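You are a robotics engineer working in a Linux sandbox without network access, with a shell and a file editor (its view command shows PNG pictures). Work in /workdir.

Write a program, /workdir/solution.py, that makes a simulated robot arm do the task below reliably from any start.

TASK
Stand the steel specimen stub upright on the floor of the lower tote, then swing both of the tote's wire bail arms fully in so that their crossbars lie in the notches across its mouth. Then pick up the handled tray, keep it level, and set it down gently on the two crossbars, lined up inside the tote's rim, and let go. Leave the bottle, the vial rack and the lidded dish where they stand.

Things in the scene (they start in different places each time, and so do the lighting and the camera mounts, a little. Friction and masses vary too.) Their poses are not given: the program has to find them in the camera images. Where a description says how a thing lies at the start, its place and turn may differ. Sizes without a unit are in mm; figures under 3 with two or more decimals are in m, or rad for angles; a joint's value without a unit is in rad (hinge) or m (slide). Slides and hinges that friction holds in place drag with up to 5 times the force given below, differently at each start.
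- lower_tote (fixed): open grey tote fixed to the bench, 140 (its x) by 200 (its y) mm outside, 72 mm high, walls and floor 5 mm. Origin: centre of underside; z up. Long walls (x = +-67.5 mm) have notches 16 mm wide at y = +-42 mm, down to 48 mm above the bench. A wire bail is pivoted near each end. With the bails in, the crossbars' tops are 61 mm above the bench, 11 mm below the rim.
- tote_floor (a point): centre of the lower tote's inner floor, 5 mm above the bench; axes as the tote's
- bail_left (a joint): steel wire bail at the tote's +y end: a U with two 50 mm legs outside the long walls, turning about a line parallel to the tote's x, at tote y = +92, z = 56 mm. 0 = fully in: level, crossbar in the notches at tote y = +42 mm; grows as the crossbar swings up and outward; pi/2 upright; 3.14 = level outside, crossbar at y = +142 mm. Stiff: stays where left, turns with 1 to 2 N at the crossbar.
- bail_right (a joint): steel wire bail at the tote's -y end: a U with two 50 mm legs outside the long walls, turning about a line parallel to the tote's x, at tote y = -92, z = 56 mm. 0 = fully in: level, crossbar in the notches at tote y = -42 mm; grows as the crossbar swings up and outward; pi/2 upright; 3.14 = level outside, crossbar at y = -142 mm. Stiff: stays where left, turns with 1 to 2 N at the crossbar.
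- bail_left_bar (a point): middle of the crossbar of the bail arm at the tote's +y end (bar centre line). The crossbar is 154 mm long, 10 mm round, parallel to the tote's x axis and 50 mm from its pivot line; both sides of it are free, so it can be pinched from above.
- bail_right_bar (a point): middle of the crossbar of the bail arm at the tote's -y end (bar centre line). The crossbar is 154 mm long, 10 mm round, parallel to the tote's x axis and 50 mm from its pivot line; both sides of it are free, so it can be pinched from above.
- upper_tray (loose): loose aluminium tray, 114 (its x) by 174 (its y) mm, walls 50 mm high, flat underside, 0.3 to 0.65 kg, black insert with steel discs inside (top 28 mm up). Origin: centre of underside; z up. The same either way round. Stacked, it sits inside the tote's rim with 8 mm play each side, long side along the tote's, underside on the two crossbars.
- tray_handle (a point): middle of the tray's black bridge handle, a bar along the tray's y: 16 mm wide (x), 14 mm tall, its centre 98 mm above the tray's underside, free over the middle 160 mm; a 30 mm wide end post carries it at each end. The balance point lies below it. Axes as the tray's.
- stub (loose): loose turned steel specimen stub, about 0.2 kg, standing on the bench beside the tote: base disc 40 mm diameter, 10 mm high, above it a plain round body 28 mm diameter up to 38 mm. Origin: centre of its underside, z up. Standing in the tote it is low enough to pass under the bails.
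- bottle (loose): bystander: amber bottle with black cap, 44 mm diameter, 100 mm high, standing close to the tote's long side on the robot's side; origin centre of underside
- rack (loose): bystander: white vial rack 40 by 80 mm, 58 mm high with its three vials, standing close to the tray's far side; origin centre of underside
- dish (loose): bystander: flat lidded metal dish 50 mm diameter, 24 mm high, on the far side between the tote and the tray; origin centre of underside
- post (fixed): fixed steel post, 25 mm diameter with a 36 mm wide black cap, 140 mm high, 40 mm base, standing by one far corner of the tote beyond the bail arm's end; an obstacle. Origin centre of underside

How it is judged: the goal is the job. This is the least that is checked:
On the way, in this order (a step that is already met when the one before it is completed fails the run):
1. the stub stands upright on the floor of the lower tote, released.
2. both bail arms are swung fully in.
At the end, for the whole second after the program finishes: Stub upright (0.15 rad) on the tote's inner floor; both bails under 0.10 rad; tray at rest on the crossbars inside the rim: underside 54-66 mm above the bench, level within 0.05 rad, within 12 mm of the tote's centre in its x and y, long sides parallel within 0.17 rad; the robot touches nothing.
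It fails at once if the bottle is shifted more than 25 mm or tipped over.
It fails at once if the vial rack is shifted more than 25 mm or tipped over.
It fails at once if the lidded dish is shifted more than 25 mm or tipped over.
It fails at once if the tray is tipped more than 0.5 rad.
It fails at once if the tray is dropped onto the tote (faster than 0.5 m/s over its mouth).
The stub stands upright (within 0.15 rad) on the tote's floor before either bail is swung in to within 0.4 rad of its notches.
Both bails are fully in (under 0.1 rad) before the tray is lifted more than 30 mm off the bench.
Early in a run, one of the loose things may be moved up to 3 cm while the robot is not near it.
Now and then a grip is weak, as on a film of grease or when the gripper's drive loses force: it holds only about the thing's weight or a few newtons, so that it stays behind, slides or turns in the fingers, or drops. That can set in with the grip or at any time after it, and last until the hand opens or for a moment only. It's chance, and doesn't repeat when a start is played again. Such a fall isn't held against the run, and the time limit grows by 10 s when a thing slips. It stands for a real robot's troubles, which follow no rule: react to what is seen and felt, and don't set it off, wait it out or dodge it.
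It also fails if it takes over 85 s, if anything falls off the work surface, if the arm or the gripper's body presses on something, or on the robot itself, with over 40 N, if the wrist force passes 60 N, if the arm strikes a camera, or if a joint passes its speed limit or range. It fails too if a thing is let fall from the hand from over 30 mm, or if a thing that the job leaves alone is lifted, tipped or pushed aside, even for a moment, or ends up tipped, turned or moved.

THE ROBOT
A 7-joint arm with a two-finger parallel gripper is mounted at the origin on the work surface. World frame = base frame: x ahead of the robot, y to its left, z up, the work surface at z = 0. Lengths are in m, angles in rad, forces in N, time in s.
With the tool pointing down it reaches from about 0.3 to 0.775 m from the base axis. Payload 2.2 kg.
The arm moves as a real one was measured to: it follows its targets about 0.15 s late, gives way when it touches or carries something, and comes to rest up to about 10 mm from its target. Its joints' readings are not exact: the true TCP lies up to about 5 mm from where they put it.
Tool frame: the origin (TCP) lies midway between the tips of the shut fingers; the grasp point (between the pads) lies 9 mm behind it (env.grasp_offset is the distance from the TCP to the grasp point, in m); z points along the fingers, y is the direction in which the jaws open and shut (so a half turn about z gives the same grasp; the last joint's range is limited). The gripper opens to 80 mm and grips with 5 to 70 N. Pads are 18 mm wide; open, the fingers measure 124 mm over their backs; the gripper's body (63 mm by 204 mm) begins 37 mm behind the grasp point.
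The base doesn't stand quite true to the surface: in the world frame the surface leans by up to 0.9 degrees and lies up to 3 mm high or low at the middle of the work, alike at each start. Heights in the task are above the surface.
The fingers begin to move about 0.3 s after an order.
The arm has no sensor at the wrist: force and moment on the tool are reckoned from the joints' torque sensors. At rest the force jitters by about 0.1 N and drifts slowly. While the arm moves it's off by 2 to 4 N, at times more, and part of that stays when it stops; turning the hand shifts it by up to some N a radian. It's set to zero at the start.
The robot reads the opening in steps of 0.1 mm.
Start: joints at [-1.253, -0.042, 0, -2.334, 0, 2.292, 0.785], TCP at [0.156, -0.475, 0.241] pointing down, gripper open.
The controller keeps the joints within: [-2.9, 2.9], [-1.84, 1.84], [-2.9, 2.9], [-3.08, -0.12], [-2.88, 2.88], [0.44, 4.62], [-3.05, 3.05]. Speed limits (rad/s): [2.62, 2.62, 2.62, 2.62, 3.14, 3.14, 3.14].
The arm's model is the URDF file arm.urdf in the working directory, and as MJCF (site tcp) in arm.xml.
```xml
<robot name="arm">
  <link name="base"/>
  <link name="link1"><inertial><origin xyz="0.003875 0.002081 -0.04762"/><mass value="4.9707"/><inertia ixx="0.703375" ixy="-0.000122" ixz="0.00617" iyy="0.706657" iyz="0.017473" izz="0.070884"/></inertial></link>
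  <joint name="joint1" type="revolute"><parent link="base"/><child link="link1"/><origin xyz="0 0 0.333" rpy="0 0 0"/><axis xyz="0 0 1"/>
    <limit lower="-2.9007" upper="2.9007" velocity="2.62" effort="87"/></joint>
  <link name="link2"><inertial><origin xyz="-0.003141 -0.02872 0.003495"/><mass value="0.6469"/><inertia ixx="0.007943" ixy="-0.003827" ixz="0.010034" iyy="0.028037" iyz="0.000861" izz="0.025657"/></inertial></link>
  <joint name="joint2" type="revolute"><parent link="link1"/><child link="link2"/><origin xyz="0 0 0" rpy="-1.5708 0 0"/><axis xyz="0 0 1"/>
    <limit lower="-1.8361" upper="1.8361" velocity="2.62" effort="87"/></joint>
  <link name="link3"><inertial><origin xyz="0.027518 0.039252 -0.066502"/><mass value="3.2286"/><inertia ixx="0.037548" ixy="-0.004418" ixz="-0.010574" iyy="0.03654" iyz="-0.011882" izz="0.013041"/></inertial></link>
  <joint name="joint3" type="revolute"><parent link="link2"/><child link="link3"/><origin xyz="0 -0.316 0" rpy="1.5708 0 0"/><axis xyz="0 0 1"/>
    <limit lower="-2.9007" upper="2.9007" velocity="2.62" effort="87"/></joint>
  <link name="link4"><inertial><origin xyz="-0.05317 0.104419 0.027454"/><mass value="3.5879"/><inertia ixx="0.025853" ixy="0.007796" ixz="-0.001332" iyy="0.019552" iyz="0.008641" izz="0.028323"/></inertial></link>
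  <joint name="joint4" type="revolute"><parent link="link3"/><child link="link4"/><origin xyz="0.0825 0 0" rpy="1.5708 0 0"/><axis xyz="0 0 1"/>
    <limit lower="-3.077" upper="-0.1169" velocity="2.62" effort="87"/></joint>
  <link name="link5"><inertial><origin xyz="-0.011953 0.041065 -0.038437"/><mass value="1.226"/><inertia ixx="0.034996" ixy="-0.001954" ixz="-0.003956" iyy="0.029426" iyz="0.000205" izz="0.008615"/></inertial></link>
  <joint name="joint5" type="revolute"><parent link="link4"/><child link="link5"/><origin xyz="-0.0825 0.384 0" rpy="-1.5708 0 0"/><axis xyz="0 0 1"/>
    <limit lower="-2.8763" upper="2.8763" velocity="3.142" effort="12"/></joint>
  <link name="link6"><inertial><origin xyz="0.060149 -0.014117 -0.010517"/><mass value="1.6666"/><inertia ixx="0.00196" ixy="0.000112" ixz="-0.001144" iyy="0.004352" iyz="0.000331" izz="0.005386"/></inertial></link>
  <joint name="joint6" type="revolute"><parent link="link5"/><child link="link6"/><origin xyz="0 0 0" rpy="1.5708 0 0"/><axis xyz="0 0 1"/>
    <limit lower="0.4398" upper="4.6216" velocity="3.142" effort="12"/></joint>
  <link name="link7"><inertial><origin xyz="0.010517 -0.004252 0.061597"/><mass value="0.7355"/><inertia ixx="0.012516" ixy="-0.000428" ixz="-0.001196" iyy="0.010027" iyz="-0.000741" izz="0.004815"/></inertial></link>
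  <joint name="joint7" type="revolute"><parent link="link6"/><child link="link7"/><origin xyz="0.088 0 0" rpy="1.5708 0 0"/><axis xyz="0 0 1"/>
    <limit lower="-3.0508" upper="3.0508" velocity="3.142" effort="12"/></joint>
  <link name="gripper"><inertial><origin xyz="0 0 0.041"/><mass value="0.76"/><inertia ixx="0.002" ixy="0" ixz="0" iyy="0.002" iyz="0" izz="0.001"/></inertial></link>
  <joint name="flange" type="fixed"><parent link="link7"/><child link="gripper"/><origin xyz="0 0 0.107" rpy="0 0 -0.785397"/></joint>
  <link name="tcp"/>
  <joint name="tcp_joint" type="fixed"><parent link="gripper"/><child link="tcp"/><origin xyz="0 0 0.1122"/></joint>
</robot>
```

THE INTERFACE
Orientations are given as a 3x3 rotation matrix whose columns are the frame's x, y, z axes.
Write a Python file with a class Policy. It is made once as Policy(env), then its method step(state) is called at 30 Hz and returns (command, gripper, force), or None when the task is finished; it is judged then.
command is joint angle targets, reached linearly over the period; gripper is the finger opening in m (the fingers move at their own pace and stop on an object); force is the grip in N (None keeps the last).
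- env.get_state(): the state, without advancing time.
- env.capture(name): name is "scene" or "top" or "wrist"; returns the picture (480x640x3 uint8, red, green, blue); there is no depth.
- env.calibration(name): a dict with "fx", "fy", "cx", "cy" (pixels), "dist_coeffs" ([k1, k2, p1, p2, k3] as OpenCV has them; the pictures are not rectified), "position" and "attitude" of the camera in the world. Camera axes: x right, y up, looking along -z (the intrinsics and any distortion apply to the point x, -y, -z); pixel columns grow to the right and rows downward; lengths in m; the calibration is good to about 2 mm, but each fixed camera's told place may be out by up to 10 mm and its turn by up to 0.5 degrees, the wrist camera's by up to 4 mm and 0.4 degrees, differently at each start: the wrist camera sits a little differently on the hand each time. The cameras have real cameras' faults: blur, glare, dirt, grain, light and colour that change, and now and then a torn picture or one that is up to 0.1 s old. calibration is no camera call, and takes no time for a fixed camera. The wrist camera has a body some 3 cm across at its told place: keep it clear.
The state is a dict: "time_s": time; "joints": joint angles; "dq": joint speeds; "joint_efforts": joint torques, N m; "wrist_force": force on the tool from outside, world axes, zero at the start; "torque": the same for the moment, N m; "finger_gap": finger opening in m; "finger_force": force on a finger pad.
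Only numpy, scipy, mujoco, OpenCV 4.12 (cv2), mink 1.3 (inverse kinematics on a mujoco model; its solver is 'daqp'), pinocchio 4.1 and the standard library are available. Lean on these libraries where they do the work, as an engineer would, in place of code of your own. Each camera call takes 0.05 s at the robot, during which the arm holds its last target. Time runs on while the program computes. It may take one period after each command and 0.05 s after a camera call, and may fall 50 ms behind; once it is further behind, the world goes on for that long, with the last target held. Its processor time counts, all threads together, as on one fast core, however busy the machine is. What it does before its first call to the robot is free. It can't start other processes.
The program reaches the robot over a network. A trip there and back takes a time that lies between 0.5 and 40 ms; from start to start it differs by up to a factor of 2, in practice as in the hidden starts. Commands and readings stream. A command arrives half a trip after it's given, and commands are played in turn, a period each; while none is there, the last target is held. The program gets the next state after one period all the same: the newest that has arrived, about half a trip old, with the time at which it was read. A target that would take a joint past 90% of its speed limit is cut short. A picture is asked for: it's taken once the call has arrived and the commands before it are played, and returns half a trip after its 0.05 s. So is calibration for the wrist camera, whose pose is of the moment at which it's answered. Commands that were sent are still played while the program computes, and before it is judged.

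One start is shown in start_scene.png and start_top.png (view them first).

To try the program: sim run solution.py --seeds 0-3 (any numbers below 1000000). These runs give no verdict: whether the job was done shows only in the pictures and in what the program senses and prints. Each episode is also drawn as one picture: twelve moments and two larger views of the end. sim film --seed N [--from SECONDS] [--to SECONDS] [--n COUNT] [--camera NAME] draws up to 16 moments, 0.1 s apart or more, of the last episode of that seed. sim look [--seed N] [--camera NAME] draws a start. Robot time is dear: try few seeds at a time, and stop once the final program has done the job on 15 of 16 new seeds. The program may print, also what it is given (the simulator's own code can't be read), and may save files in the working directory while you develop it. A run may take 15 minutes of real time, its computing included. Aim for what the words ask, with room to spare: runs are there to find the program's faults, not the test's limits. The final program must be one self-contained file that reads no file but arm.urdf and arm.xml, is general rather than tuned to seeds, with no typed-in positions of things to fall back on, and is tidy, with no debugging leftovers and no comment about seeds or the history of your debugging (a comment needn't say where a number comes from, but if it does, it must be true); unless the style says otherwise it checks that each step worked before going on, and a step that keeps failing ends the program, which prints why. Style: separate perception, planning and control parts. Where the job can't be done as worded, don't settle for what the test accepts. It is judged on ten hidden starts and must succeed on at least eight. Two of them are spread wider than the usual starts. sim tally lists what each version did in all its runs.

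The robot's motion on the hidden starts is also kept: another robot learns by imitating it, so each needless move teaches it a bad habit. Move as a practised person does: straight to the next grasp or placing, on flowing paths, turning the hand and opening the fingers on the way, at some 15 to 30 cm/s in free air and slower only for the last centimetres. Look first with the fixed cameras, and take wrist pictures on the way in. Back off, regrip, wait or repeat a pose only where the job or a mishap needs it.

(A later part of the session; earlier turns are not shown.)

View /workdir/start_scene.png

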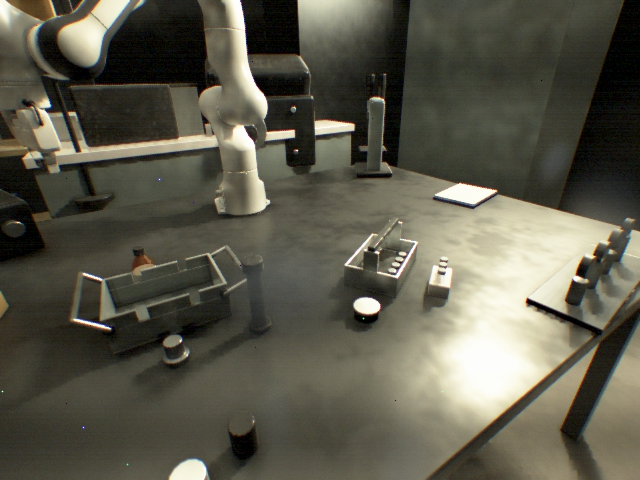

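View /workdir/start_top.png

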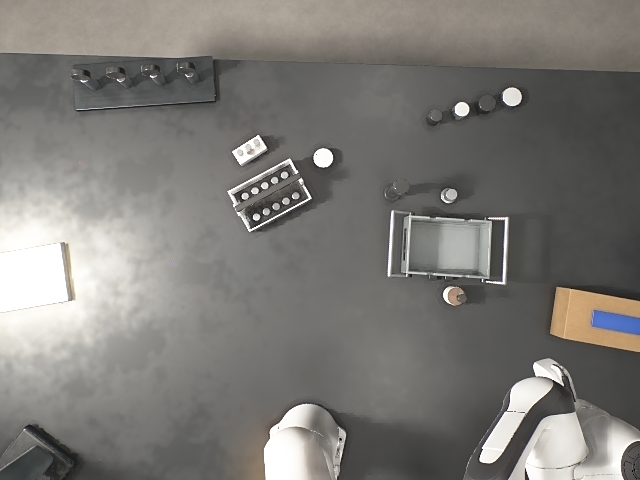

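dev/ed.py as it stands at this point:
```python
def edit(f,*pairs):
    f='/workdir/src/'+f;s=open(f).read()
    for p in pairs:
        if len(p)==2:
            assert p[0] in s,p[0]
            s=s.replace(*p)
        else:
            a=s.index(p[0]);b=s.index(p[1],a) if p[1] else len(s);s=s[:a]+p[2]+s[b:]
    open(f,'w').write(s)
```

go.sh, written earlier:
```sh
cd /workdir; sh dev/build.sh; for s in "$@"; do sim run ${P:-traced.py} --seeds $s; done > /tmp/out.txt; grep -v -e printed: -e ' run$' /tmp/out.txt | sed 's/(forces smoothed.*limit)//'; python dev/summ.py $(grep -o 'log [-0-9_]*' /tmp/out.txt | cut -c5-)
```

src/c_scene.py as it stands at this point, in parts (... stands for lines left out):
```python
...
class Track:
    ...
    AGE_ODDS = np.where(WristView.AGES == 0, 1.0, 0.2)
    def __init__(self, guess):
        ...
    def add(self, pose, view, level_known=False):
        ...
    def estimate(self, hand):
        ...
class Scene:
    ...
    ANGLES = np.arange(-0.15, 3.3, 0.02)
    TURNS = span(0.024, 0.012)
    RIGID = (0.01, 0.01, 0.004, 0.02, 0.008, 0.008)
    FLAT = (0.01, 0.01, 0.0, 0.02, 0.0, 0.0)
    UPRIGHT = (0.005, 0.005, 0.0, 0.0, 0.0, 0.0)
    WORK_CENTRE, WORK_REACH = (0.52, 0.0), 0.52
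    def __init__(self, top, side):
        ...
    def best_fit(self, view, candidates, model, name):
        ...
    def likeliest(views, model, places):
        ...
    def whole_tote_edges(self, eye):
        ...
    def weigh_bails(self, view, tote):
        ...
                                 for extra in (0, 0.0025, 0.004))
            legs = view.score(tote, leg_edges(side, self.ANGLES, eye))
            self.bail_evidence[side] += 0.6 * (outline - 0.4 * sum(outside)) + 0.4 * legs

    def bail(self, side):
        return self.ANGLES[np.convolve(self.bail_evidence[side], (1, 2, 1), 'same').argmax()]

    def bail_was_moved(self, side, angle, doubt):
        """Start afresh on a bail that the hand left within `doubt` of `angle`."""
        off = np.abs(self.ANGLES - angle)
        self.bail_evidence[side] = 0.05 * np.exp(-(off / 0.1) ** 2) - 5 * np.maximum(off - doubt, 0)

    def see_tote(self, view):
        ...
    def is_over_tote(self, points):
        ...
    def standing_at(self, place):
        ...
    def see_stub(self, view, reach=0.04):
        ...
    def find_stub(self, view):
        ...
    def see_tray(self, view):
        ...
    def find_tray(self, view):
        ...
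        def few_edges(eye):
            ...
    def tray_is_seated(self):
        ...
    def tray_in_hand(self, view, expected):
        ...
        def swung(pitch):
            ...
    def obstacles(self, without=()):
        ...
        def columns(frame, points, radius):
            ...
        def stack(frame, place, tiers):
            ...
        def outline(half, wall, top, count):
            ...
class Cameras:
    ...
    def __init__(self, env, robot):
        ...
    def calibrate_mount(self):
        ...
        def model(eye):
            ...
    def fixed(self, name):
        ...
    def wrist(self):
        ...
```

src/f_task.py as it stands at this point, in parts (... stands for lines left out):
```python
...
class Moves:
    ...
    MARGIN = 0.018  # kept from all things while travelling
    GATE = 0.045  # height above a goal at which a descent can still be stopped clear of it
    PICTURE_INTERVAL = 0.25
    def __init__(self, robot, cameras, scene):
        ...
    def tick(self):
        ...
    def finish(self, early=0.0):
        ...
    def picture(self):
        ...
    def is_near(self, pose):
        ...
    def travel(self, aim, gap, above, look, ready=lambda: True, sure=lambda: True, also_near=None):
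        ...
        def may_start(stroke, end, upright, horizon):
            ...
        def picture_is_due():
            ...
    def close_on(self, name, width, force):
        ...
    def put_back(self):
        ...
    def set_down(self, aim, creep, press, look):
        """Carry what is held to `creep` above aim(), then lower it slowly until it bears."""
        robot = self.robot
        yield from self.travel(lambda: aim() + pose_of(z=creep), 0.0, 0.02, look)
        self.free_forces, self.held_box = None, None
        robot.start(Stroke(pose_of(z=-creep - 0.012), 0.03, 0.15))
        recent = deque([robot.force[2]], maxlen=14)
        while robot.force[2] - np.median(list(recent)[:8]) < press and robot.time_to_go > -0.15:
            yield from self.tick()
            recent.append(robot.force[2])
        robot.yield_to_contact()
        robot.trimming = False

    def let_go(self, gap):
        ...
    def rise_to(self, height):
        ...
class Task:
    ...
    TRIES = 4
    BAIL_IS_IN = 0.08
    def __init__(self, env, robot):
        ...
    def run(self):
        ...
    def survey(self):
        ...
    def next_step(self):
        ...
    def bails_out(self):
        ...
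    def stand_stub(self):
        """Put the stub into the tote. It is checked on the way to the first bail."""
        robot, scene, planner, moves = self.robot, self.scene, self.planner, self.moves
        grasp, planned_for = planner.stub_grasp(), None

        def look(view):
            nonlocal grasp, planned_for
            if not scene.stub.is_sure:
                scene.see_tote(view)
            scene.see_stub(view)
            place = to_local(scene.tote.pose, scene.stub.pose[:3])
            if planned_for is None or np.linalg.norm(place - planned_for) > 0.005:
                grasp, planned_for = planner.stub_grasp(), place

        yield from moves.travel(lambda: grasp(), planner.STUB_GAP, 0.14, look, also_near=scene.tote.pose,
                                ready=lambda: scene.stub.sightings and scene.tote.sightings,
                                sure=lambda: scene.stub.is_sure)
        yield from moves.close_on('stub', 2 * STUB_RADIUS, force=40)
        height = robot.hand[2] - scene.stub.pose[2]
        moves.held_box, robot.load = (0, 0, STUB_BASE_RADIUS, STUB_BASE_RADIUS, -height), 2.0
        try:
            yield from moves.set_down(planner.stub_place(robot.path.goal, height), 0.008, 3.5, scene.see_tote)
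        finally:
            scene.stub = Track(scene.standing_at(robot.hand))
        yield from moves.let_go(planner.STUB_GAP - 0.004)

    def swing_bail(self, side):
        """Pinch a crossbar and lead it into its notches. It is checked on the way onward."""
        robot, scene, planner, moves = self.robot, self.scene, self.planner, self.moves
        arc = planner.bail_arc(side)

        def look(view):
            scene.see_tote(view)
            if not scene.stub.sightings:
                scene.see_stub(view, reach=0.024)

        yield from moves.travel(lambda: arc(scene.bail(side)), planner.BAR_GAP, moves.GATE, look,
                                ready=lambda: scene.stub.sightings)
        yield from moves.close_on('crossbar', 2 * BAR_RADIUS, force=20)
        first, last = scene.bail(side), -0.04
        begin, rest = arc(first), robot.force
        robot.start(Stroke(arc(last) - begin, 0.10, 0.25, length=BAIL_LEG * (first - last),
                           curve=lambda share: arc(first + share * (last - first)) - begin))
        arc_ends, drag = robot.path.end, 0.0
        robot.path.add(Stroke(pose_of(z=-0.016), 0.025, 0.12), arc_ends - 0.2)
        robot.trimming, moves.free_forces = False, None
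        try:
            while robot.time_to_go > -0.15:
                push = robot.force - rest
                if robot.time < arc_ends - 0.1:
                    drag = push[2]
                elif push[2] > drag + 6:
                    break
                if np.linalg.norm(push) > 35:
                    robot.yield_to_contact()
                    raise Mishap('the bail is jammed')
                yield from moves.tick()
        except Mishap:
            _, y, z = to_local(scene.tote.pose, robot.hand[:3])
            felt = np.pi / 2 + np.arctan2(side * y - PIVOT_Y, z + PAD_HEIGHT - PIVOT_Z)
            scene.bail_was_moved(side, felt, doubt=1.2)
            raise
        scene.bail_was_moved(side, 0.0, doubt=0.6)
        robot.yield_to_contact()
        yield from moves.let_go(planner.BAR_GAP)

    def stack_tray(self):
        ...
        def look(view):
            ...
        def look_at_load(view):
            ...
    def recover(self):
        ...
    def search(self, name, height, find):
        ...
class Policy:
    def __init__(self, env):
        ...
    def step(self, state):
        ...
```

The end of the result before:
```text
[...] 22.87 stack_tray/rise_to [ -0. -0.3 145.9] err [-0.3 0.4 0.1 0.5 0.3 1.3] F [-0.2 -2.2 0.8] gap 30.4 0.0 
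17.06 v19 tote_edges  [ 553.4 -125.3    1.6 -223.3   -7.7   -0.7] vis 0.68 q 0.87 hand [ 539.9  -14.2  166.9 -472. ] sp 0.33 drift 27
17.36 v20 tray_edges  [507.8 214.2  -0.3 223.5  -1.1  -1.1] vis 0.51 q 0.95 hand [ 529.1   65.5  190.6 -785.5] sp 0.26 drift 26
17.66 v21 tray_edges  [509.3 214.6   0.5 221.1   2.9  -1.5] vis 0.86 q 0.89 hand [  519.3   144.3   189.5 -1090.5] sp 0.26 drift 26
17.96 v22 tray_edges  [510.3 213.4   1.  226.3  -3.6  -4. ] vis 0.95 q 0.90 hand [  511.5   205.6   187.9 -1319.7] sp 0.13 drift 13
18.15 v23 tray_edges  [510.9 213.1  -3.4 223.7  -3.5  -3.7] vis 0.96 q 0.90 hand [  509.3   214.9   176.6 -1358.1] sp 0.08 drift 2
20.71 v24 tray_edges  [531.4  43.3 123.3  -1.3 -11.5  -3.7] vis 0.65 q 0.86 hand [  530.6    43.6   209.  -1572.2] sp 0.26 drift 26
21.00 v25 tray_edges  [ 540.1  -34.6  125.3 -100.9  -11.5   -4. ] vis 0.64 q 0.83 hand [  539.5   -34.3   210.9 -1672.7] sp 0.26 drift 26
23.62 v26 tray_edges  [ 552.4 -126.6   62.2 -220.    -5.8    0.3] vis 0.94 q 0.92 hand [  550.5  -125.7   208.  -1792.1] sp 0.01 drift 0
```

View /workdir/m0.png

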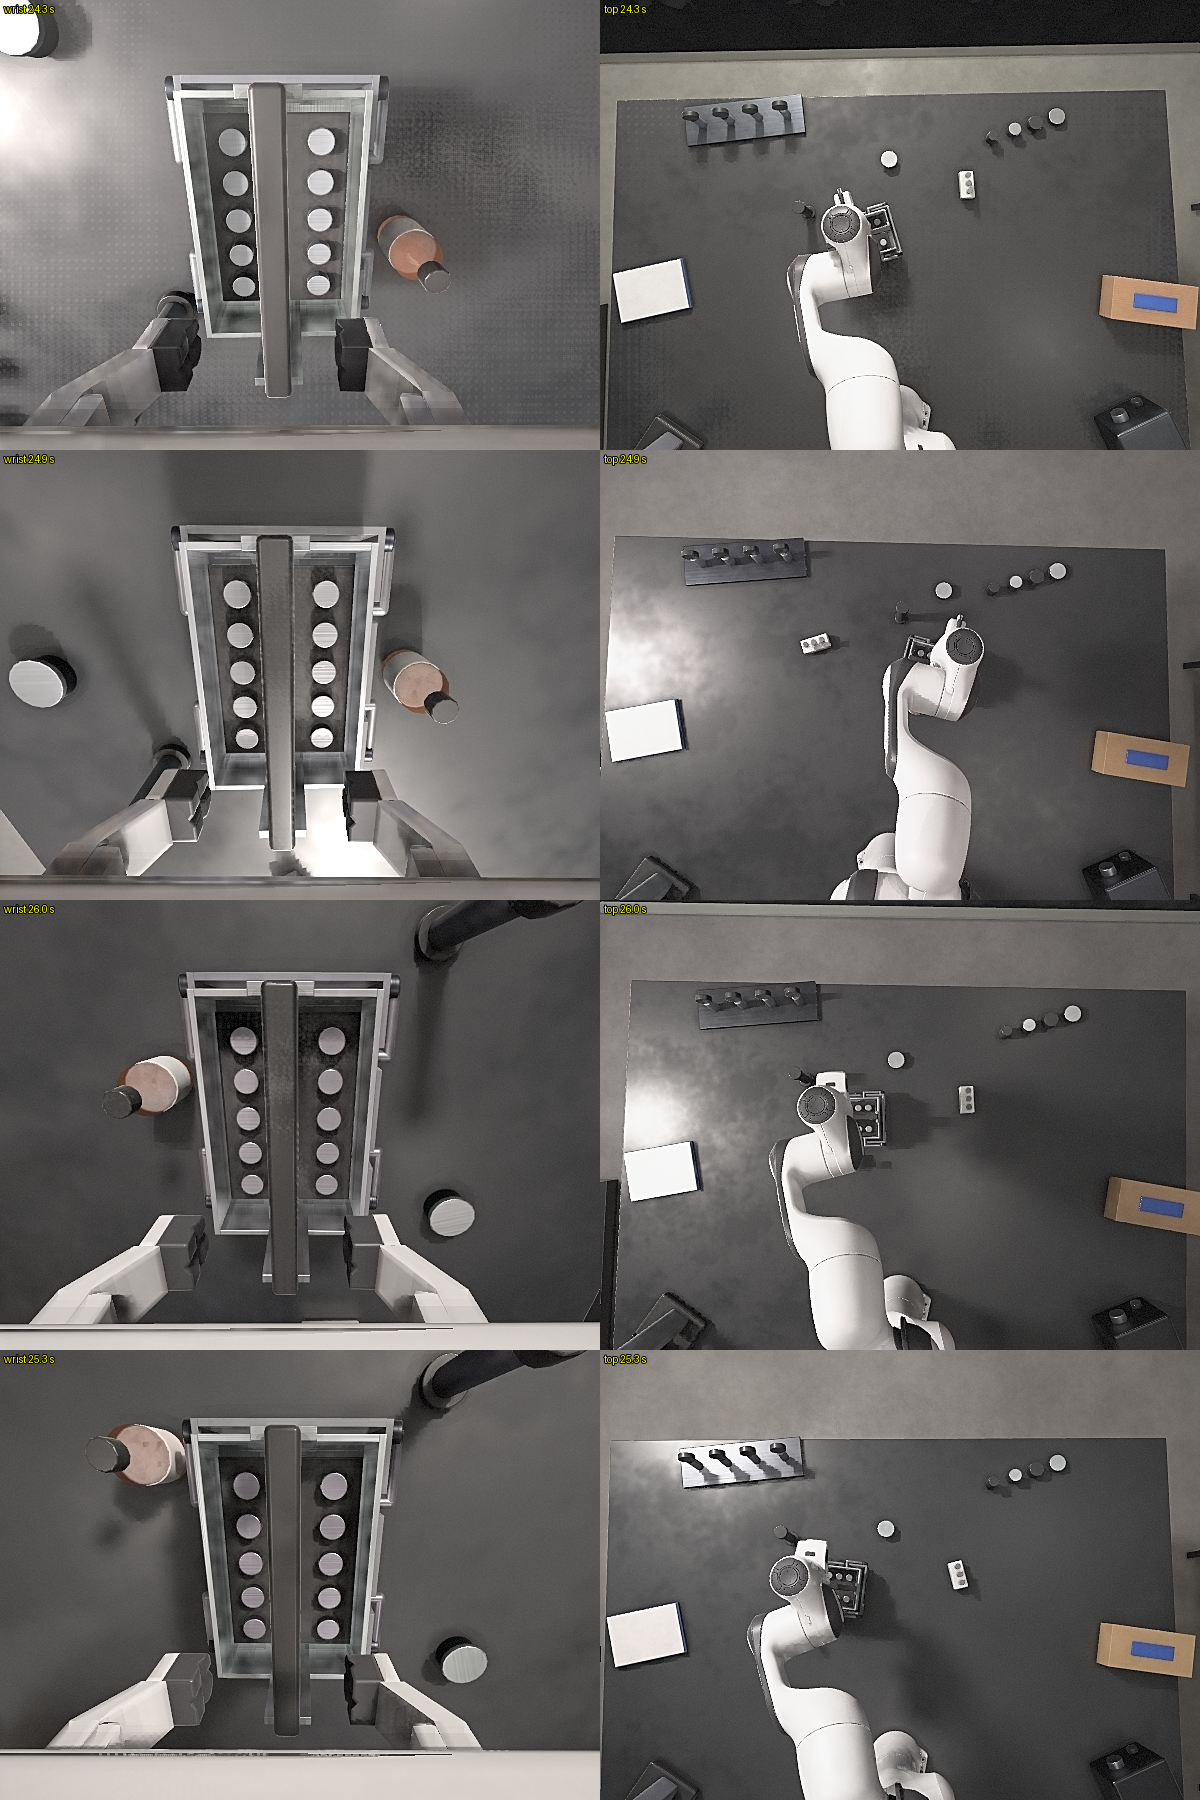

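```bash
cd /workdir; python - <<'E'
import sys;sys.path.insert(0,'dev')
from ed import edit
edit('c_scene.py',('''0.05 * np.exp(-(off / 0.1) ** 2) - 5 * np.maximum(off - doubt, 0)''','''trust * np.exp(-(off / 0.08) ** 2) - 5 * np.maximum(off - doubt, 0)'''),
('angle, doubt):','angle, doubt, trust=0.03):'))
edit('f_task.py',('arc_ends, drag = robot.path.end, 0.0','arc_ends, drag, felt_stop = robot.path.end, 0.0, False'),
('''                elif push[2] > drag + 6:
''','''                elif push[2] > drag + 6:
                    felt_stop = True
'''),('doubt=0.6)','doubt=0.6, trust=0.2 if felt_stop else 0.03)'),('-creep - 0.012), 0.03, 0.15','-creep - 0.012), 0.024, 0.12'),('0.008, 3.5','0.007, 3.5'))
E
cat > dev/inj.py <<'E'

_F={'i':0,'until':None,'prev':None}
def inject(task,names,st,r):
    if _F['i']>=len(PLAN) or task.moves is None: return r
    held,cond,kind=PLAN[_F['i']]; m=task.moves
    if _F['until'] is None:
        if m.held==held:
            h=task.robot.hand; up=h[2]-m.picked_at[2]; far=np.linalg.norm(h[:2]-m.picked_at[:2]); l=to_local(task.scene.tote.pose,h[:3]); c=np.linalg.norm(l[:2])
            if eval(cond): _F['until']=1; print('INJECT',held,cond,kind)
        if _F['until'] is None: return r
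    if m.held is None:
        _F['until']=None; _F['i']+=1; return r
    return (r[0],m.held_gap+.008,r[2]) if kind=='open' else (r[0],r[1],5.)
E
cat > dev/goi.sh <<'E'
cd /workdir; sh dev/build.sh; (cat traced.py dev/inj.py; echo "PLAN=$2") > inj.py; P=inj.py sh dev/go.sh $1
E
sh dev/goi.sh 4 "[('stub','True','open'),('stub','up>.004','weak'),('crossbar','far>.02','open'),('crossbar','abs(l[1])<.095','open'),('tray','True','open'),('tray','up>.003','weak')]"; sh dev/goi.sh 7 "[('stub','c<.04 and l[2]<.115','open'),('crossbar','True','weak'),('crossbar','abs(l[1])<.08','open'),('tray','c<.012','open')]"
```

```text
seed 4: ran (49.88 s, 0.74 s of it while the program computed)
  peaks : {'wrist_N': 20.15, 'joint_speed': 0.38}
    4.7 INJECT stub True open
    5.1 brake
    5.1 Trying to stand the stub in the tote: the stub slipped out of the fingers.
    8.6 INJECT stub up>.004 weak
    8.8 brake
    9.9 Trying to stand the stub in the tote: the grip on the stub grew weak.
    18.8 INJECT crossbar far>.02 open
    19.2 brake
    19.2 Trying to swing in the right bail: the crossbar slipped out of the fingers.
    21.5 INJECT crossbar abs(l[1])<.095 open
    21.9 brake
    21.9 Trying to swing in the right bail: the crossbar slipped out of the fingers.
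    33.6 brake
    34.7 INJECT tray True open
    35.1 brake
    35.1 Trying to stack the tray: the tray slipped out of the fingers.
    38.4 INJECT tray up>.003 weak
    38.5 brake
    39.4 Trying to stack the tray: the grip on the tray grew weak.
    48.5 Done: the stub is in the tote, the bails are in and the tray sits on them.
    log 504_-268 tray [-0.2, -2.1, 61.2, 0.2, 1.7, -4.3] bails -0.03 0.01
seed 4 drawn, picture: /workdir/pics/film_38_4.png
504_-268 T 48.4 vmax 0.33 idle 0.33 cpu 79 bails0 2.93 2.29 @(3.05 2.31)@(3.05 0.63)@(3.05 0.55)@(3.05 0.01)
  recove [132.8, 11.5, 71.9] yaw -0.00 Fz 1 | recove [129.8, 12.0, 27.3] yaw 0.00 Fz 4 | stand_ [25.6, -0.2, 32.0] yaw -0.00 Fz 14 | recove [-12.4, -48.5, 69.7] yaw 0.00 Fz 2 | recove [-13.2, -41.6, 52.0] yaw 0.00 Fz 3 | swing_ [-10.3, -41.6, 40.1] yaw 0.00 Fz 15 | swing_ [-13.1, 42.8, 43.5] yaw -0.00 Fz 19 | recove [-0.9, 600.3, 139.9] yaw 0.86 Fz 1 | recove [-0.3, 600.6, 91.3] yaw 0.86 Fz 11 | stack_ [0.2, -1.4, 149.4] yaw 1.57 Fz 10 | 
   q: {'model': '0.87/0.87', 'tote_edges': '0.83/0.97', 'stub_edges': '0.97/1.00', 'tray_edges': '0.94/0.98'} pics 53
   travel push max 3.7, grip min 0.00
seed 7: stopped at 17.37 s: the force at the wrist passed 60 N (17.37 s, 0.43 s of it while the program computed)
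  peaks : {'wrist_N': 61.15, 'joint_speed': 0.32}
    6.5 INJECT stub c<.04 and l[2]<.115 open
    6.9 brake
    6.9 Trying to stand the stub in the tote: the stub slipped out of the fingers.
    10.4 INJECT crossbar True weak
    16.1 INJECT crossbar abs(l[1])<.08 open
    16.5 brake
    16.5 Trying to swing in the right bail: the crossbar slipped out of the fingers.
seed 7 drawn, picture: /workdir/pics/film_39_7.png
```

```bash
cd /workdir && cat src/e_control.py src/f_task.py
```

```bash
cd /workdir && cat dev/goi.sh dev/go.sh dev/trace.py; ls dev; sim film --seed 7 --from 15.8 --to 17.4 --n 12
```

```text
# ======================================================================================
# Control
# ======================================================================================
class Stroke:
    """A smooth change of pose that speeds up, cruises and slows down."""

    def __init__(self, change, speed=0.27, acceleration=0.45, curve=None, length=None):
        length = max(length or distance(change), 1e-6)
        self.ramp = max(min(speed / acceleration, np.sqrt(length / acceleration)), 0.12)
        self.duration = max(length / speed, self.ramp) + self.ramp
        self.change, self.curve = change, curve or (lambda share: share * change)

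    def at(self, time):
        def ramped(t):
            t = max(t, 0.0)
            rising = min(t, self.ramp)
            return rising / 2 - self.ramp * np.sin(np.pi * rising / self.ramp) / (2 * np.pi) + t - rising
        cruise = self.duration - self.ramp
        return self.curve((ramped(time) - ramped(time - cruise)) / cruise)


class Path:
    """The hand's wanted pose over time: a sum of strokes, which may overlap."""

    def __init__(self, pose):
        self.base, self.strokes, self.end = pose, [], 0.0

    def add(self, stroke, start):
        self.strokes.append((start, stroke))
        self.end = max(self.end, start + stroke.duration)

    def delay(self, time):
        self.strokes = [(start + time, stroke) for start, stroke in self.strokes]
        self.end += time

    def at(self, time):
        return self.base + sum(stroke.at(time - start) for start, stroke in self.strokes)

    def forget_before(self, time):
        done = [entry for entry in self.strokes if entry[0] + entry[1].duration <= time]
        self.base = self.base + sum(stroke.change for _, stroke in done)
        self.strokes = [entry for entry in self.strokes if entry not in done]

    @property
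    def goal(self):
        return self.base + sum(stroke.change for _, stroke in self.strokes)


class Arm:
    """Kinematics, and joint targets that make the soft arm follow a pose closely."""

    # The arm's spring, damping and friction, fitted to logged motion.
    JOINT_STIFFNESS = np.array([26, 29, 47, 23, 35, 27, 6.1])
    JOINT_DAMPING = np.array([4.1, 6.5, 9.0, 5.9, 3.0, 2.6, 0.9])
    TOOL_STIFFNESS = np.repeat([815.0, 15.5], 3)
    TOOL_DAMPING = np.repeat([44.0, 1.9], 3)
    FRICTION = 0.9 * np.array([0.87, 1.65, 0.48, 0.70, 0.60, 0.90, 0.32])
    OFFSET = np.array([-0.15, -1.08, -0.1, 0.9, 0.0, 0.3, 0.0])
    DELAY = 0.11

    def __init__(self):
        self.model = mujoco.MjModel.from_xml_path('arm.xml')
        self.data = mujoco.MjData(self.model)
        self.configuration = mink.Configuration(self.model)
        self.tool_task = mink.FrameTask('tcp', 'site', position_cost=1.0, orientation_cost=1.0)
        self.elbow_task = mink.PostureTask(self.model, cost=[0, 0, 0.02, 0, 0, 0, 0])
        self.elbow_task.set_target(np.zeros(7))
        self.limits = [mink.ConfigurationLimit(self.model, min_distance_from_limits=0.08)]
        self.history = deque(maxlen=12)
        self.trim, self.sliding, self.velocity = np.zeros(7), np.zeros(7), np.zeros(7)

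    def begin(self, state):
        self.configuration.update(state['joints'])
        self.history.append(np.r_[state['time_s'] - PERIOD, state['joints']])

    def hand_pose(self, joints):
        self.data.qpos[:] = joints
        mujoco.mj_kinematics(self.model, self.data)
        return pose_from(self.data.site_xpos[0], self.data.site_xmat[0].reshape(3, 3) @ POINT_DOWN)

    def joints_for(self, hand):
        turn = mink.SO3.from_matrix(rotation(hand) @ POINT_DOWN)
        self.tool_task.set_target(mink.SE3.from_rotation_and_translation(turn, hand[:3]))
        for _ in range(2):
            step = mink.solve_ik(self.configuration, [self.tool_task, self.elbow_task], 1.0,
                                 'daqp', damping=1e-5, limits=self.limits)
            self.configuration.integrate_inplace(step, 1.0)
        return self.configuration.q.copy()

    def targets(self, hand, time, state, load, trimming):
        """Joint targets for the pose wanted at `time`, with a weight `load` in the hand."""
        joints, past = self.joints_for(hand), np.array(self.history)
        period = max(time - past[-1, 0], PERIOD / 2)
        velocity = (joints - past[-1, 1:]) / period
        acceleration = np.clip((velocity - self.velocity) / period, -4, 4)
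        due = np.array([np.interp(state['time_s'] - self.DELAY, past[:, 0], q) for q in past[:, 1:].T])
        error = due - state['joints']
        error = np.clip(error - np.clip(error, -3e-4, 3e-4), -0.01, 0.01)
        gain = 3.0 * trimming / (1 + (np.linalg.norm(velocity) / 0.3) ** 2)
        trim = np.clip(self.trim + gain * period * error, -0.02, 0.02)
        self.sliding = np.clip(self.sliding + (velocity * period + trim - self.trim) / 0.001, -1, 1)
        self.trim, self.velocity = trim, velocity
        self.history.append(np.r_[time, joints])

        self.data.qpos[:] = joints
        mujoco.mj_fwdPosition(self.model, self.data)
        jacobian, inertial = np.zeros((6, 7)), np.zeros(7)
        mujoco.mj_jacBody(self.model, self.data, jacobian[:3], jacobian[3:], self.model.body('gripper').id)
        mujoco.mj_mulM(self.model, self.data, inertial, acceleration)
        stiffness = np.diag(self.JOINT_STIFFNESS) + jacobian.T * self.TOOL_STIFFNESS @ jacobian
        damping = np.diag(self.JOINT_DAMPING) + jacobian.T * self.TOOL_DAMPING @ jacobian
        torque = (inertial + damping @ velocity + self.FRICTION * self.sliding + self.OFFSET
                  + load * jacobian[2])
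        return np.clip(joints + trim + np.linalg.solve(stiffness, torque), *self.model.jnt_range.T)


class Robot:
    """The arm and gripper as the task sees them: a path to shape, and readings."""

    def __init__(self, env):
        self.arm = Arm()
        self.env, self.state = env, env.get_state()
        self.time = self.state['time_s']
        self.gap, self.grip, self.load = FULLY_OPEN, 20.0, 0.0
        self.trimming, self.lead = True, 0.0
        self.readings = deque([self.state], maxlen=8)
        self.path = Path(self.hand)
        self.arm.begin(self.state)

    def advance(self):
        """Read the state. The path keeps real time, but waits out a long computation."""
        self.state = self.env.get_state()
        elapsed, self.time = self.state['time_s'] - self.time, self.state['time_s']
        if elapsed > 0:
            self.readings.append(self.state)
        if elapsed > 0.12:
            self.path.delay(elapsed - 0.12)
        self.path.forget_before(self.time)

    def command(self):
        self.advance()
        time, self.lead = self.time + self.lead, 0.0
        joints = self.arm.targets(self.path.at(time), time, self.state, self.load, self.trimming)
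        return joints, self.gap, self.grip

    @property
    def hand(self):
        return self.arm.hand_pose(self.state['joints'])

    def hand_ago(self, age):
        times = [state['time_s'] for state in self.readings]
        joints = np.array([state['joints'] for state in self.readings])
        return self.arm.hand_pose([np.interp(self.time - age, times, q) for q in joints.T])

    @property
    def force(self):
        return np.mean([state['wrist_force'] for state in list(self.readings)[-3:]], 0)

    @property
    def finger_gap(self):
        return self.state['finger_gap']

    @property
    def fingers_have_stopped(self):
        return np.ptp([state['finger_gap'] for state in list(self.readings)[-3:]]) < 0.0004

    @property
    def grip_is_weak(self):
        return max(state['finger_force'] for state in list(self.readings)[-3:]) < 0.4 * self.grip

    @property
    def time_to_go(self):
        return self.path.end - self.time

    def start(self, stroke):
        self.advance()
        self.path.add(stroke, self.time)

    def yield_to_contact(self):
        """Stop, and ease off what is left of a downward push."""
        self.path = Path(self.path.at(self.time))
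        self.start(Stroke(pose_of(z=max(self.hand[2] - 0.001 - self.path.goal[2], 0))))

    def brake(self):
        """Come to a stop within a quarter of a second."""
        pose = self.path.at(self.time)
        velocity = (self.path.at(self.time + 0.01) - pose) / 0.01
        stroke = Stroke(0.25 * velocity)
        stroke.ramp, stroke.duration = 0.25, 0.5
        self.path = Path(pose - stroke.change / 2)
        self.path.add(stroke, self.time - stroke.ramp)


# ======================================================================================
# Task
# ======================================================================================
class Moves:
    """Guarded moves, as generators: each `yield` lets one control period pass."""

    MARGIN = 0.018  # kept from all things while travelling
    GATE = 0.045  # height above a goal at which a descent can still be stopped clear of it
    PICTURE_INTERVAL = 0.25

    def __init__(self, robot, cameras, scene):
        self.robot, self.cameras, self.scene = robot, cameras, scene
        self.held, self.held_gap, self.held_box, self.picked_at = None, 0.0, None, None
        self.upright = 0.0  # the hand leaves its last place vertically up to this height
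        self.last_picture = 0.0
        self.free_forces = None  # the recent forces, while nothing should be touched

    def tick(self):
        """Let one period pass, watching for slips and collisions."""
        yield
        robot = self.robot
        if self.held and abs(robot.finger_gap - self.held_gap) > 0.004:
            robot.brake()
            raise Mishap(f'the {self.held} slipped out of the fingers')
        if self.free_forces is not None:
            self.free_forces.append(robot.force)
            push = robot.force - np.median(self.free_forces, 0)
            if push[2] > 9 or np.linalg.norm(push) > 18:
                robot.yield_to_contact()
                raise Mishap('the hand met something on its way')
        if self.held_box and robot.grip_is_weak and sideways(robot.hand, self.picked_at) < 0.01:
            yield from self.put_back()

    def finish(self, early=0.0):
        while self.robot.time_to_go > early:
            yield from self.tick()

    def picture(self):
        """Take a wrist picture, with the target set ahead to bridge the wait for it."""
        self.robot.lead = PERIOD
        yield from self.tick()
        self.last_picture = self.robot.time
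        return self.cameras.wrist()

    def is_near(self, pose):
        return np.linalg.norm(self.robot.hand[:2] - pose[:2]) < 0.19

    def travel(self, aim, gap, above, look, ready=lambda: True, sure=lambda: True, also_near=None):
        """Go up, across and down to aim() in one flowing move, steering by wrist pictures.

        The hand comes in at least `above` the goal. It starts down once ready(), and passes
        the gate once sure() and in line. Returns shortly before the hand arrives.
        """
        robot, goal = self.robot, aim()
        start, groups = robot.path.goal, self.scene.obstacles(without=[self.held])
        parts = hand_parts(max(gap, robot.finger_gap), self.held_box)
        self.free_forces = deque(maxlen=30)

        def may_start(stroke, end, upright, horizon):
            poses = np.array([robot.path.at(robot.time + t) + stroke.at(t) for t in np.linspace(0, horizon, 12)])
            return robot.time_to_go <= 0 or corner_is_clear(poses, end, upright, parts, groups, self.MARGIN)

        def picture_is_due():
            if not (self.is_near(goal) or (also_near is not None and self.is_near(also_near))):
                return False
            needed_now = not sure() and sideways(robot.hand, robot.hand_ago(0.1)) < 0.006
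            interval = 0.12 if needed_now else self.PICTURE_INTERVAL
            return robot.time > self.last_picture + interval and robot.hand[2] > self.upright + 0.015

        cruise = cruise_height(start, goal, max(goal[2] + above, self.upright + 0.01), parts, groups, self.MARGIN)
        if cruise > start[2]:
            robot.start(Stroke(pose_of(z=cruise - start[2]), 0.22, 0.45))
        across = Stroke(np.r_[goal[:2], cruise, goal[3:]] - robot.path.goal)
        while not may_start(across, start, self.upright, robot.time_to_go):
            yield from self.tick()
        robot.start(across)
        if not self.held:
            robot.gap, parts = gap, hand_parts(gap)

        descending, may_pass, deadline = False, ready, robot.path.end + 2.5
        while True:
            if not descending:
                down = Stroke(pose_of(z=goal[2] - robot.path.goal[2]), 0.15, 0.3)
                if may_pass() and may_start(down, goal, goal[2] + max(0.025, above - 0.035), down.duration):
                    robot.start(down)
                    descending = True
                elif robot.time > deadline:
                    raise Mishap('the wrist camera does not find it')
            elif robot.path.at(robot.time)[2] < goal[2] + self.GATE:
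                if sure() and (above <= self.GATE or sideways(robot.path.at(robot.time + 0.2), goal) < 0.005):
                    break
                robot.brake()
                robot.start(Stroke((goal - robot.path.goal) * (1, 1, 0, 1, 1, 1)))
                descending, may_pass = False, sure
            if picture_is_due():
                look((yield from self.picture()))
                goal, groups = aim(), self.scene.obstacles(without=[self.held])
                change = (goal - robot.path.goal) * (1, 1, descending, 1, 1, 1)
                if distance(change) > 0.0005:
                    robot.start(Stroke(change, 0.12, 0.2))
            else:
                yield from self.tick()
            if robot.path.at(robot.time)[2] > self.upright + 0.015:
                self.upright = 0.0
        yield from self.finish(early=0.28)

    def close_on(self, name, width, force):
        robot = self.robot
        robot.gap, robot.grip = 0.0, force
        deadline, closing = robot.time + 1.5, robot.finger_gap - 0.003
        yield from self.finish()
        while not (robot.finger_gap < closing and robot.fingers_have_stopped) and robot.time < deadline:
            yield from self.tick()
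        if abs(robot.finger_gap - width) > 0.004:
            raise Mishap(f'the fingers missed the {name}')
        if robot.grip_is_weak:
            raise Mishap(f'the grip on the {name} is weak')
        self.held, self.held_gap, self.picked_at = name, robot.finger_gap, robot.path.goal
        self.upright = robot.hand[2] + 0.010

    def put_back(self):
        """Lower a thing in a failing grip back onto the place it was just lifted from."""
        robot, name, self.held_box, self.free_forces = self.robot, self.held, None, None
        robot.brake()
        robot.start(Stroke(self.picked_at - robot.path.goal, 0.12, 0.3))
        yield from self.finish()
        raise Mishap(f'the grip on the {name} grew weak')

    def set_down(self, aim, creep, press, look):
        """Carry what is held to `creep` above aim(), then lower it slowly until it bears."""
        robot = self.robot
        yield from self.travel(lambda: aim() + pose_of(z=creep), 0.0, 0.02, look)
        self.free_forces, self.held_box = None, None
        robot.start(Stroke(pose_of(z=-creep - 0.012), 0.024, 0.12))
        recent = deque([robot.force[2]], maxlen=14)
        while robot.force[2] - np.median(list(recent)[:8]) < press and robot.time_to_go > -0.15:
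            yield from self.tick()
            recent.append(robot.force[2])
        robot.yield_to_contact()
        robot.trimming = False

    def let_go(self, gap):
        """Open the fingers, and return as soon as they are free."""
        robot = self.robot
        self.held = self.held_box = self.free_forces = None
        robot.gap, robot.load = gap, 0.0
        free, deadline = min(robot.finger_gap + 0.002, gap - 0.001), robot.time + 1.0
        while robot.finger_gap < free and robot.time < deadline:
            yield from self.tick()
        robot.trimming, self.upright = True, robot.hand[2] + 0.020

    def rise_to(self, height):
        self.robot.start(Stroke(pose_of(z=max(height - self.robot.path.goal[2], 0)), 0.2, 0.4))
        yield from self.finish()


class Task:
    """The steps of the job, in order, each tried again after a mishap."""

    TRIES = 4
    BAIL_IS_IN = 0.08

    def __init__(self, env, robot):
        self.robot, self.cameras = robot, Cameras(env, robot)
        self.scene = self.planner = self.moves = None

    def run(self):
        self.cameras.calibrate_mount()
        self.scene = self.survey()
        self.planner, self.moves = Planner(self.scene), Moves(self.robot, self.cameras, self.scene)
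        tries = Counter()
        while not self.scene.tray_is_seated():
            name, step = self.next_step()
            tries[name] += 1
            if tries[name] > self.TRIES:
                raise Failure(f'could not {name} in {self.TRIES} tries')
            try:
                yield from step
            except Mishap as mishap:
                print(f'Trying to {name}: {mishap}.')
                yield from self.recover()

    def survey(self):
        for tries_left in (2, 1, 0):
            try:
                return Scene(self.cameras.fixed('top'), self.cameras.fixed('scene'))
            except Failure:
                if not tries_left:
                    raise

    def next_step(self):
        scene = self.scene
        if not scene.is_over_tote(scene.stub.pose[:3]):
            return 'stand the stub in the tote', self.stand_stub()
        if self.bails_out():
            towards_tray = to_local(scene.tote.pose, scene.tray.pose[:3])[1]
            side = min(self.bails_out(), key=lambda side: side * towards_tray)
            return f'swing in the {"left" if side > 0 else "right"} bail', self.swing_bail(side)
        return 'stack the tray', self.stack_tray()

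    def bails_out(self):
        return [side for side in BAIL_SIDES if self.scene.bail(side) > self.BAIL_IS_IN]

    def stand_stub(self):
        """Put the stub into the tote. It is checked on the way to the first bail."""
        robot, scene, planner, moves = self.robot, self.scene, self.planner, self.moves
        grasp, planned_for = planner.stub_grasp(), None

        def look(view):
            nonlocal grasp, planned_for
            if not scene.stub.is_sure:
                scene.see_tote(view)
            scene.see_stub(view)
            place = to_local(scene.tote.pose, scene.stub.pose[:3])
            if planned_for is None or np.linalg.norm(place - planned_for) > 0.005:
                grasp, planned_for = planner.stub_grasp(), place

        yield from moves.travel(lambda: grasp(), planner.STUB_GAP, 0.14, look, also_near=scene.tote.pose,
                                ready=lambda: scene.stub.sightings and scene.tote.sightings,
                                sure=lambda: scene.stub.is_sure)
        yield from moves.close_on('stub', 2 * STUB_RADIUS, force=40)
        height = robot.hand[2] - scene.stub.pose[2]
        moves.held_box, robot.load = (0, 0, STUB_BASE_RADIUS, STUB_BASE_RADIUS, -height), 2.0
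        try:
            yield from moves.set_down(planner.stub_place(robot.path.goal, height), 0.007, 3.5, scene.see_tote)
        finally:
            scene.stub = Track(scene.standing_at(robot.hand))
        yield from moves.let_go(planner.STUB_GAP - 0.004)

    def swing_bail(self, side):
        """Pinch a crossbar and lead it into its notches. It is checked on the way onward."""
        robot, scene, planner, moves = self.robot, self.scene, self.planner, self.moves
        arc = planner.bail_arc(side)

        def look(view):
            scene.see_tote(view)
            if not scene.stub.sightings:
                scene.see_stub(view, reach=0.024)

        yield from moves.travel(lambda: arc(scene.bail(side)), planner.BAR_GAP, moves.GATE, look,
                                ready=lambda: scene.stub.sightings)
        yield from moves.close_on('crossbar', 2 * BAR_RADIUS, force=20)
        first, last = scene.bail(side), -0.04
        begin, rest = arc(first), robot.force
        robot.start(Stroke(arc(last) - begin, 0.10, 0.25, length=BAIL_LEG * (first - last),
                           curve=lambda share: arc(first + share * (last - first)) - begin))
        arc_ends, drag, felt_stop = robot.path.end, 0.0, False
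        robot.path.add(Stroke(pose_of(z=-0.016), 0.025, 0.12), arc_ends - 0.2)
        robot.trimming, moves.free_forces = False, None
        try:
            while robot.time_to_go > -0.15:
                push = robot.force - rest
                if robot.time < arc_ends - 0.1:
                    drag = push[2]
                elif push[2] > drag + 6:
                    felt_stop = True
                    break
                if np.linalg.norm(push) > 35:
                    robot.yield_to_contact()
                    raise Mishap('the bail is jammed')
                yield from moves.tick()
        except Mishap:
            _, y, z = to_local(scene.tote.pose, robot.hand[:3])
            felt = np.pi / 2 + np.arctan2(side * y - PIVOT_Y, z + PAD_HEIGHT - PIVOT_Z)
            scene.bail_was_moved(side, felt, doubt=1.2)
            raise
        scene.bail_was_moved(side, 0.0, doubt=0.6, trust=0.2 if felt_stop else 0.03)
        robot.yield_to_contact()
        yield from moves.let_go(planner.BAR_GAP)

    def stack_tray(self):
        robot, scene, planner, moves = self.robot, self.scene, self.planner, self.moves

        def look(view):
            if moves.is_near(scene.tote.pose) and not scene.is_over_tote(scene.tray.pose[:3]):
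                scene.see_tote(view)
                if self.bails_out():
                    robot.brake()
                    raise Mishap('a bail is not fully in')
            if moves.is_near(scene.tray.pose):
                scene.see_tray(view)

        yield from moves.travel(planner.tray_grasp(robot.path.goal), planner.HANDLE_GAP, 0.10, look,
                                also_near=scene.tote.pose, ready=lambda: scene.tray.sightings,
                                sure=lambda: scene.tray.is_sure)
        yield from moves.close_on('tray', 2 * HANDLE_HALF_WIDTH, force=65)
        start, held = robot.path.goal, relative(robot.hand, scene.tray.pose)
        held[1], held[3:] = 0, (np.sign(held[3]) * np.pi / 2, 0, 0)
        moves.held_box, robot.load = (held[0], 0, TRAY_HALF[1], TRAY_HALF[0], held[2]), 4.7
        moves.upright = max(moves.upright, start[2] - scene.tray.pose[2] + RACK_TOP + 0.005)

        def look_at_load(view):
            nonlocal held
            held = scene.tray_in_hand(view, held)

        try:
            yield from moves.set_down(lambda: planner.tray_place(start, held), 0.015, 4.5, look_at_load)
        finally:
            scene.tray = Track(compose(robot.hand, held))
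        yield from moves.let_go(planner.HANDLE_GAP + 0.01)
        yield from moves.rise_to(robot.hand[2] + 0.06)
        for _ in range(3):
            scene.see_tray((yield from moves.picture()))
            if scene.tray_is_seated():
                return
        raise Mishap('the tray is not seated on the crossbars')

    def recover(self):
        """Open the hand, rise clear, and look afresh at the thing that was being handled."""
        robot, scene, moves = self.robot, self.scene, self.moves
        stub_is_in = scene.is_over_tote(scene.stub.pose[:3]) and scene.stub.sightings
        yield from moves.let_go(float(np.clip(robot.finger_gap + 0.012, 0.026, FULLY_OPEN)))
        if not stub_is_in:
            scene.stub = Track(scene.stub.pose)
            yield from self.search('stub', 0.18, scene.find_stub)
        elif self.bails_out():
            yield from moves.rise_to(0.15)
            scene.weigh_bails(self.cameras.fixed('scene'), scene.tote_in_side_view)
            scene.see_tote((yield from moves.picture()))
        else:
            scene.tray = Track(scene.tray.pose)
            yield from self.search('tray', 0.25, scene.find_tray)

    def search(self, name, height, find):
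        """Look for a thing from above its last known place, then from either side of that."""
        robot, scene, moves = self.robot, self.scene, self.moves
        last_known = getattr(scene, name).pose
        yield from moves.rise_to(height)
        for aside in (0.0, -0.06, 0.06):
            place = last_known[:2] + aside * rotation(robot.path.goal)[:2, 0]
            if np.linalg.norm(place - robot.path.goal[:2]) > 0.04:
                robot.start(Stroke(pose_of(*(place - robot.path.goal[:2]))))
            yield from moves.finish(early=-0.2)
            view = yield from moves.picture()
            if name == 'stub':
                scene.see_tote(view)
            find(view)
            if getattr(scene, name).sightings:
                return
        raise Failure(f'the {name} is not to be found upright; it may have fallen over')


class Policy:
    def __init__(self, env):
        self.robot = Robot(env)
        self.steps = Task(env, self.robot).run()

    def step(self, state):
        self.robot.advance()
        try:
            next(self.steps)
        except StopIteration:
            print('Done: the stub is in the tote, the bails are in and the tray sits on them.')
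            return None
        except Failure as failure:
            print(f'Stopped: {failure}.')
            return None
        return self.robot.command()
```

```text
cd /workdir; sh dev/build.sh; (cat traced.py dev/inj.py; echo "PLAN=$2") > inj.py; P=inj.py sh dev/go.sh $1
cd /workdir; sh dev/build.sh; for s in "$@"; do sim run ${P:-traced.py} --seeds $s; done > /tmp/out.txt; grep -v -e printed: -e ' run$' /tmp/out.txt | sed 's/(forces smoothed.*limit)//'; python dev/summ.py $(grep -o 'log [-0-9_]*' /tmp/out.txt | cut -c5-)


# ---- development tracing ----
import pickle, time as _time
_LOG={'steps':[], 'views':[], 'fits':[], 'notes':[]}
_ENV=[None]
def _now(): return _ENV[0].get_state()['time_s']
_fit=View.fit
def _fit2(self,pose,model,*a,**k):
    r=_fit(self,pose,model,*a,**k)
    _LOG['fits'].append((_now(),model.__name__,*r,len(_LOG['views'])-1)); return r
View.fit=_fit2
_vi=View.__init__
def _vi2(self,*a):
    _vi(self,*a); _LOG['views'].append([_now(),a,None,None])
View.__init__=_vi2
_w=Cameras.wrist
def _w2(self):
    v=_w(self); _LOG['views'][-1][2:]=[v.hands,self.robot.finger_gap,self.mount]; return v
Cameras.wrist=_w2
_print=print
def print(*a):
    _print('%.1f'%_now(),*a); _LOG['notes'].append((_now(),a))
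_P=Policy
class Policy(_P):
    def __init__(s,env):
        _ENV[0]=env; super().__init__(env)
    def step(s,st):
        t0=_time.process_time()
        task=s.steps.gi_frame.f_locals['self']
        try: r=super().step(st)
        except Exception:
            import traceback; _print(traceback.format_exc()); r=None
        g=s.steps; names=[]
        while g is not None and g.gi_frame is not None: names.append(g.gi_code.co_name); g=g.gi_yieldfrom
        sc=task.scene
        if r is not None and 'inject' in globals(): r=inject(task,names,st,r)
        _LOG['steps'].append(dict(st=st,cmd=r,ref=s.robot.path.at(s.robot.time),t=s.robot.time,where=names,cpu=_time.process_time()-t0,bails=sc and (sc.bail(1),sc.bail(-1)),tote=sc and sc.tote.pose,stub=sc and sc.stub.pose,tray=sc and sc.tray.pose,ev=sc and {k:v.copy() for k,v in sc.bail_evidence.items()}))
        if r is None:
            T=[s for s in _LOG['steps'] if s['tote'] is not None][0]['tote']; name='%d_%d'%(T[0]*1e3,T[1]*1e3)
            _print('log',name,'tray',np.round(relative(sc.tote.pose,sc.tray.pose)*1e3,1).tolist(),'bails %.2f %.2f'%(sc.bail(1),sc.bail(-1)))
            _LOG['post']=sc.post
            pickle.dump(_LOG,open(f'/workdir/data/run_{name}.pkl','wb'))
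        return r
_br=Robot.brake
def _br2(self):
    print('brake'); _br(self)
Robot.brake=_br2
an.py
armsim.py
bail.py
bail2.py
build.sh
cap.py
ed.py
ex.py
fing.py
go.sh
goi.sh
idf.py
inj.py
p0.py
refit.py
summ.py
t1.py
t2.py
t3.py
trace.py
tri.py
tune.py
v.py
picture: /workdir/pics/part_0_7.png
```

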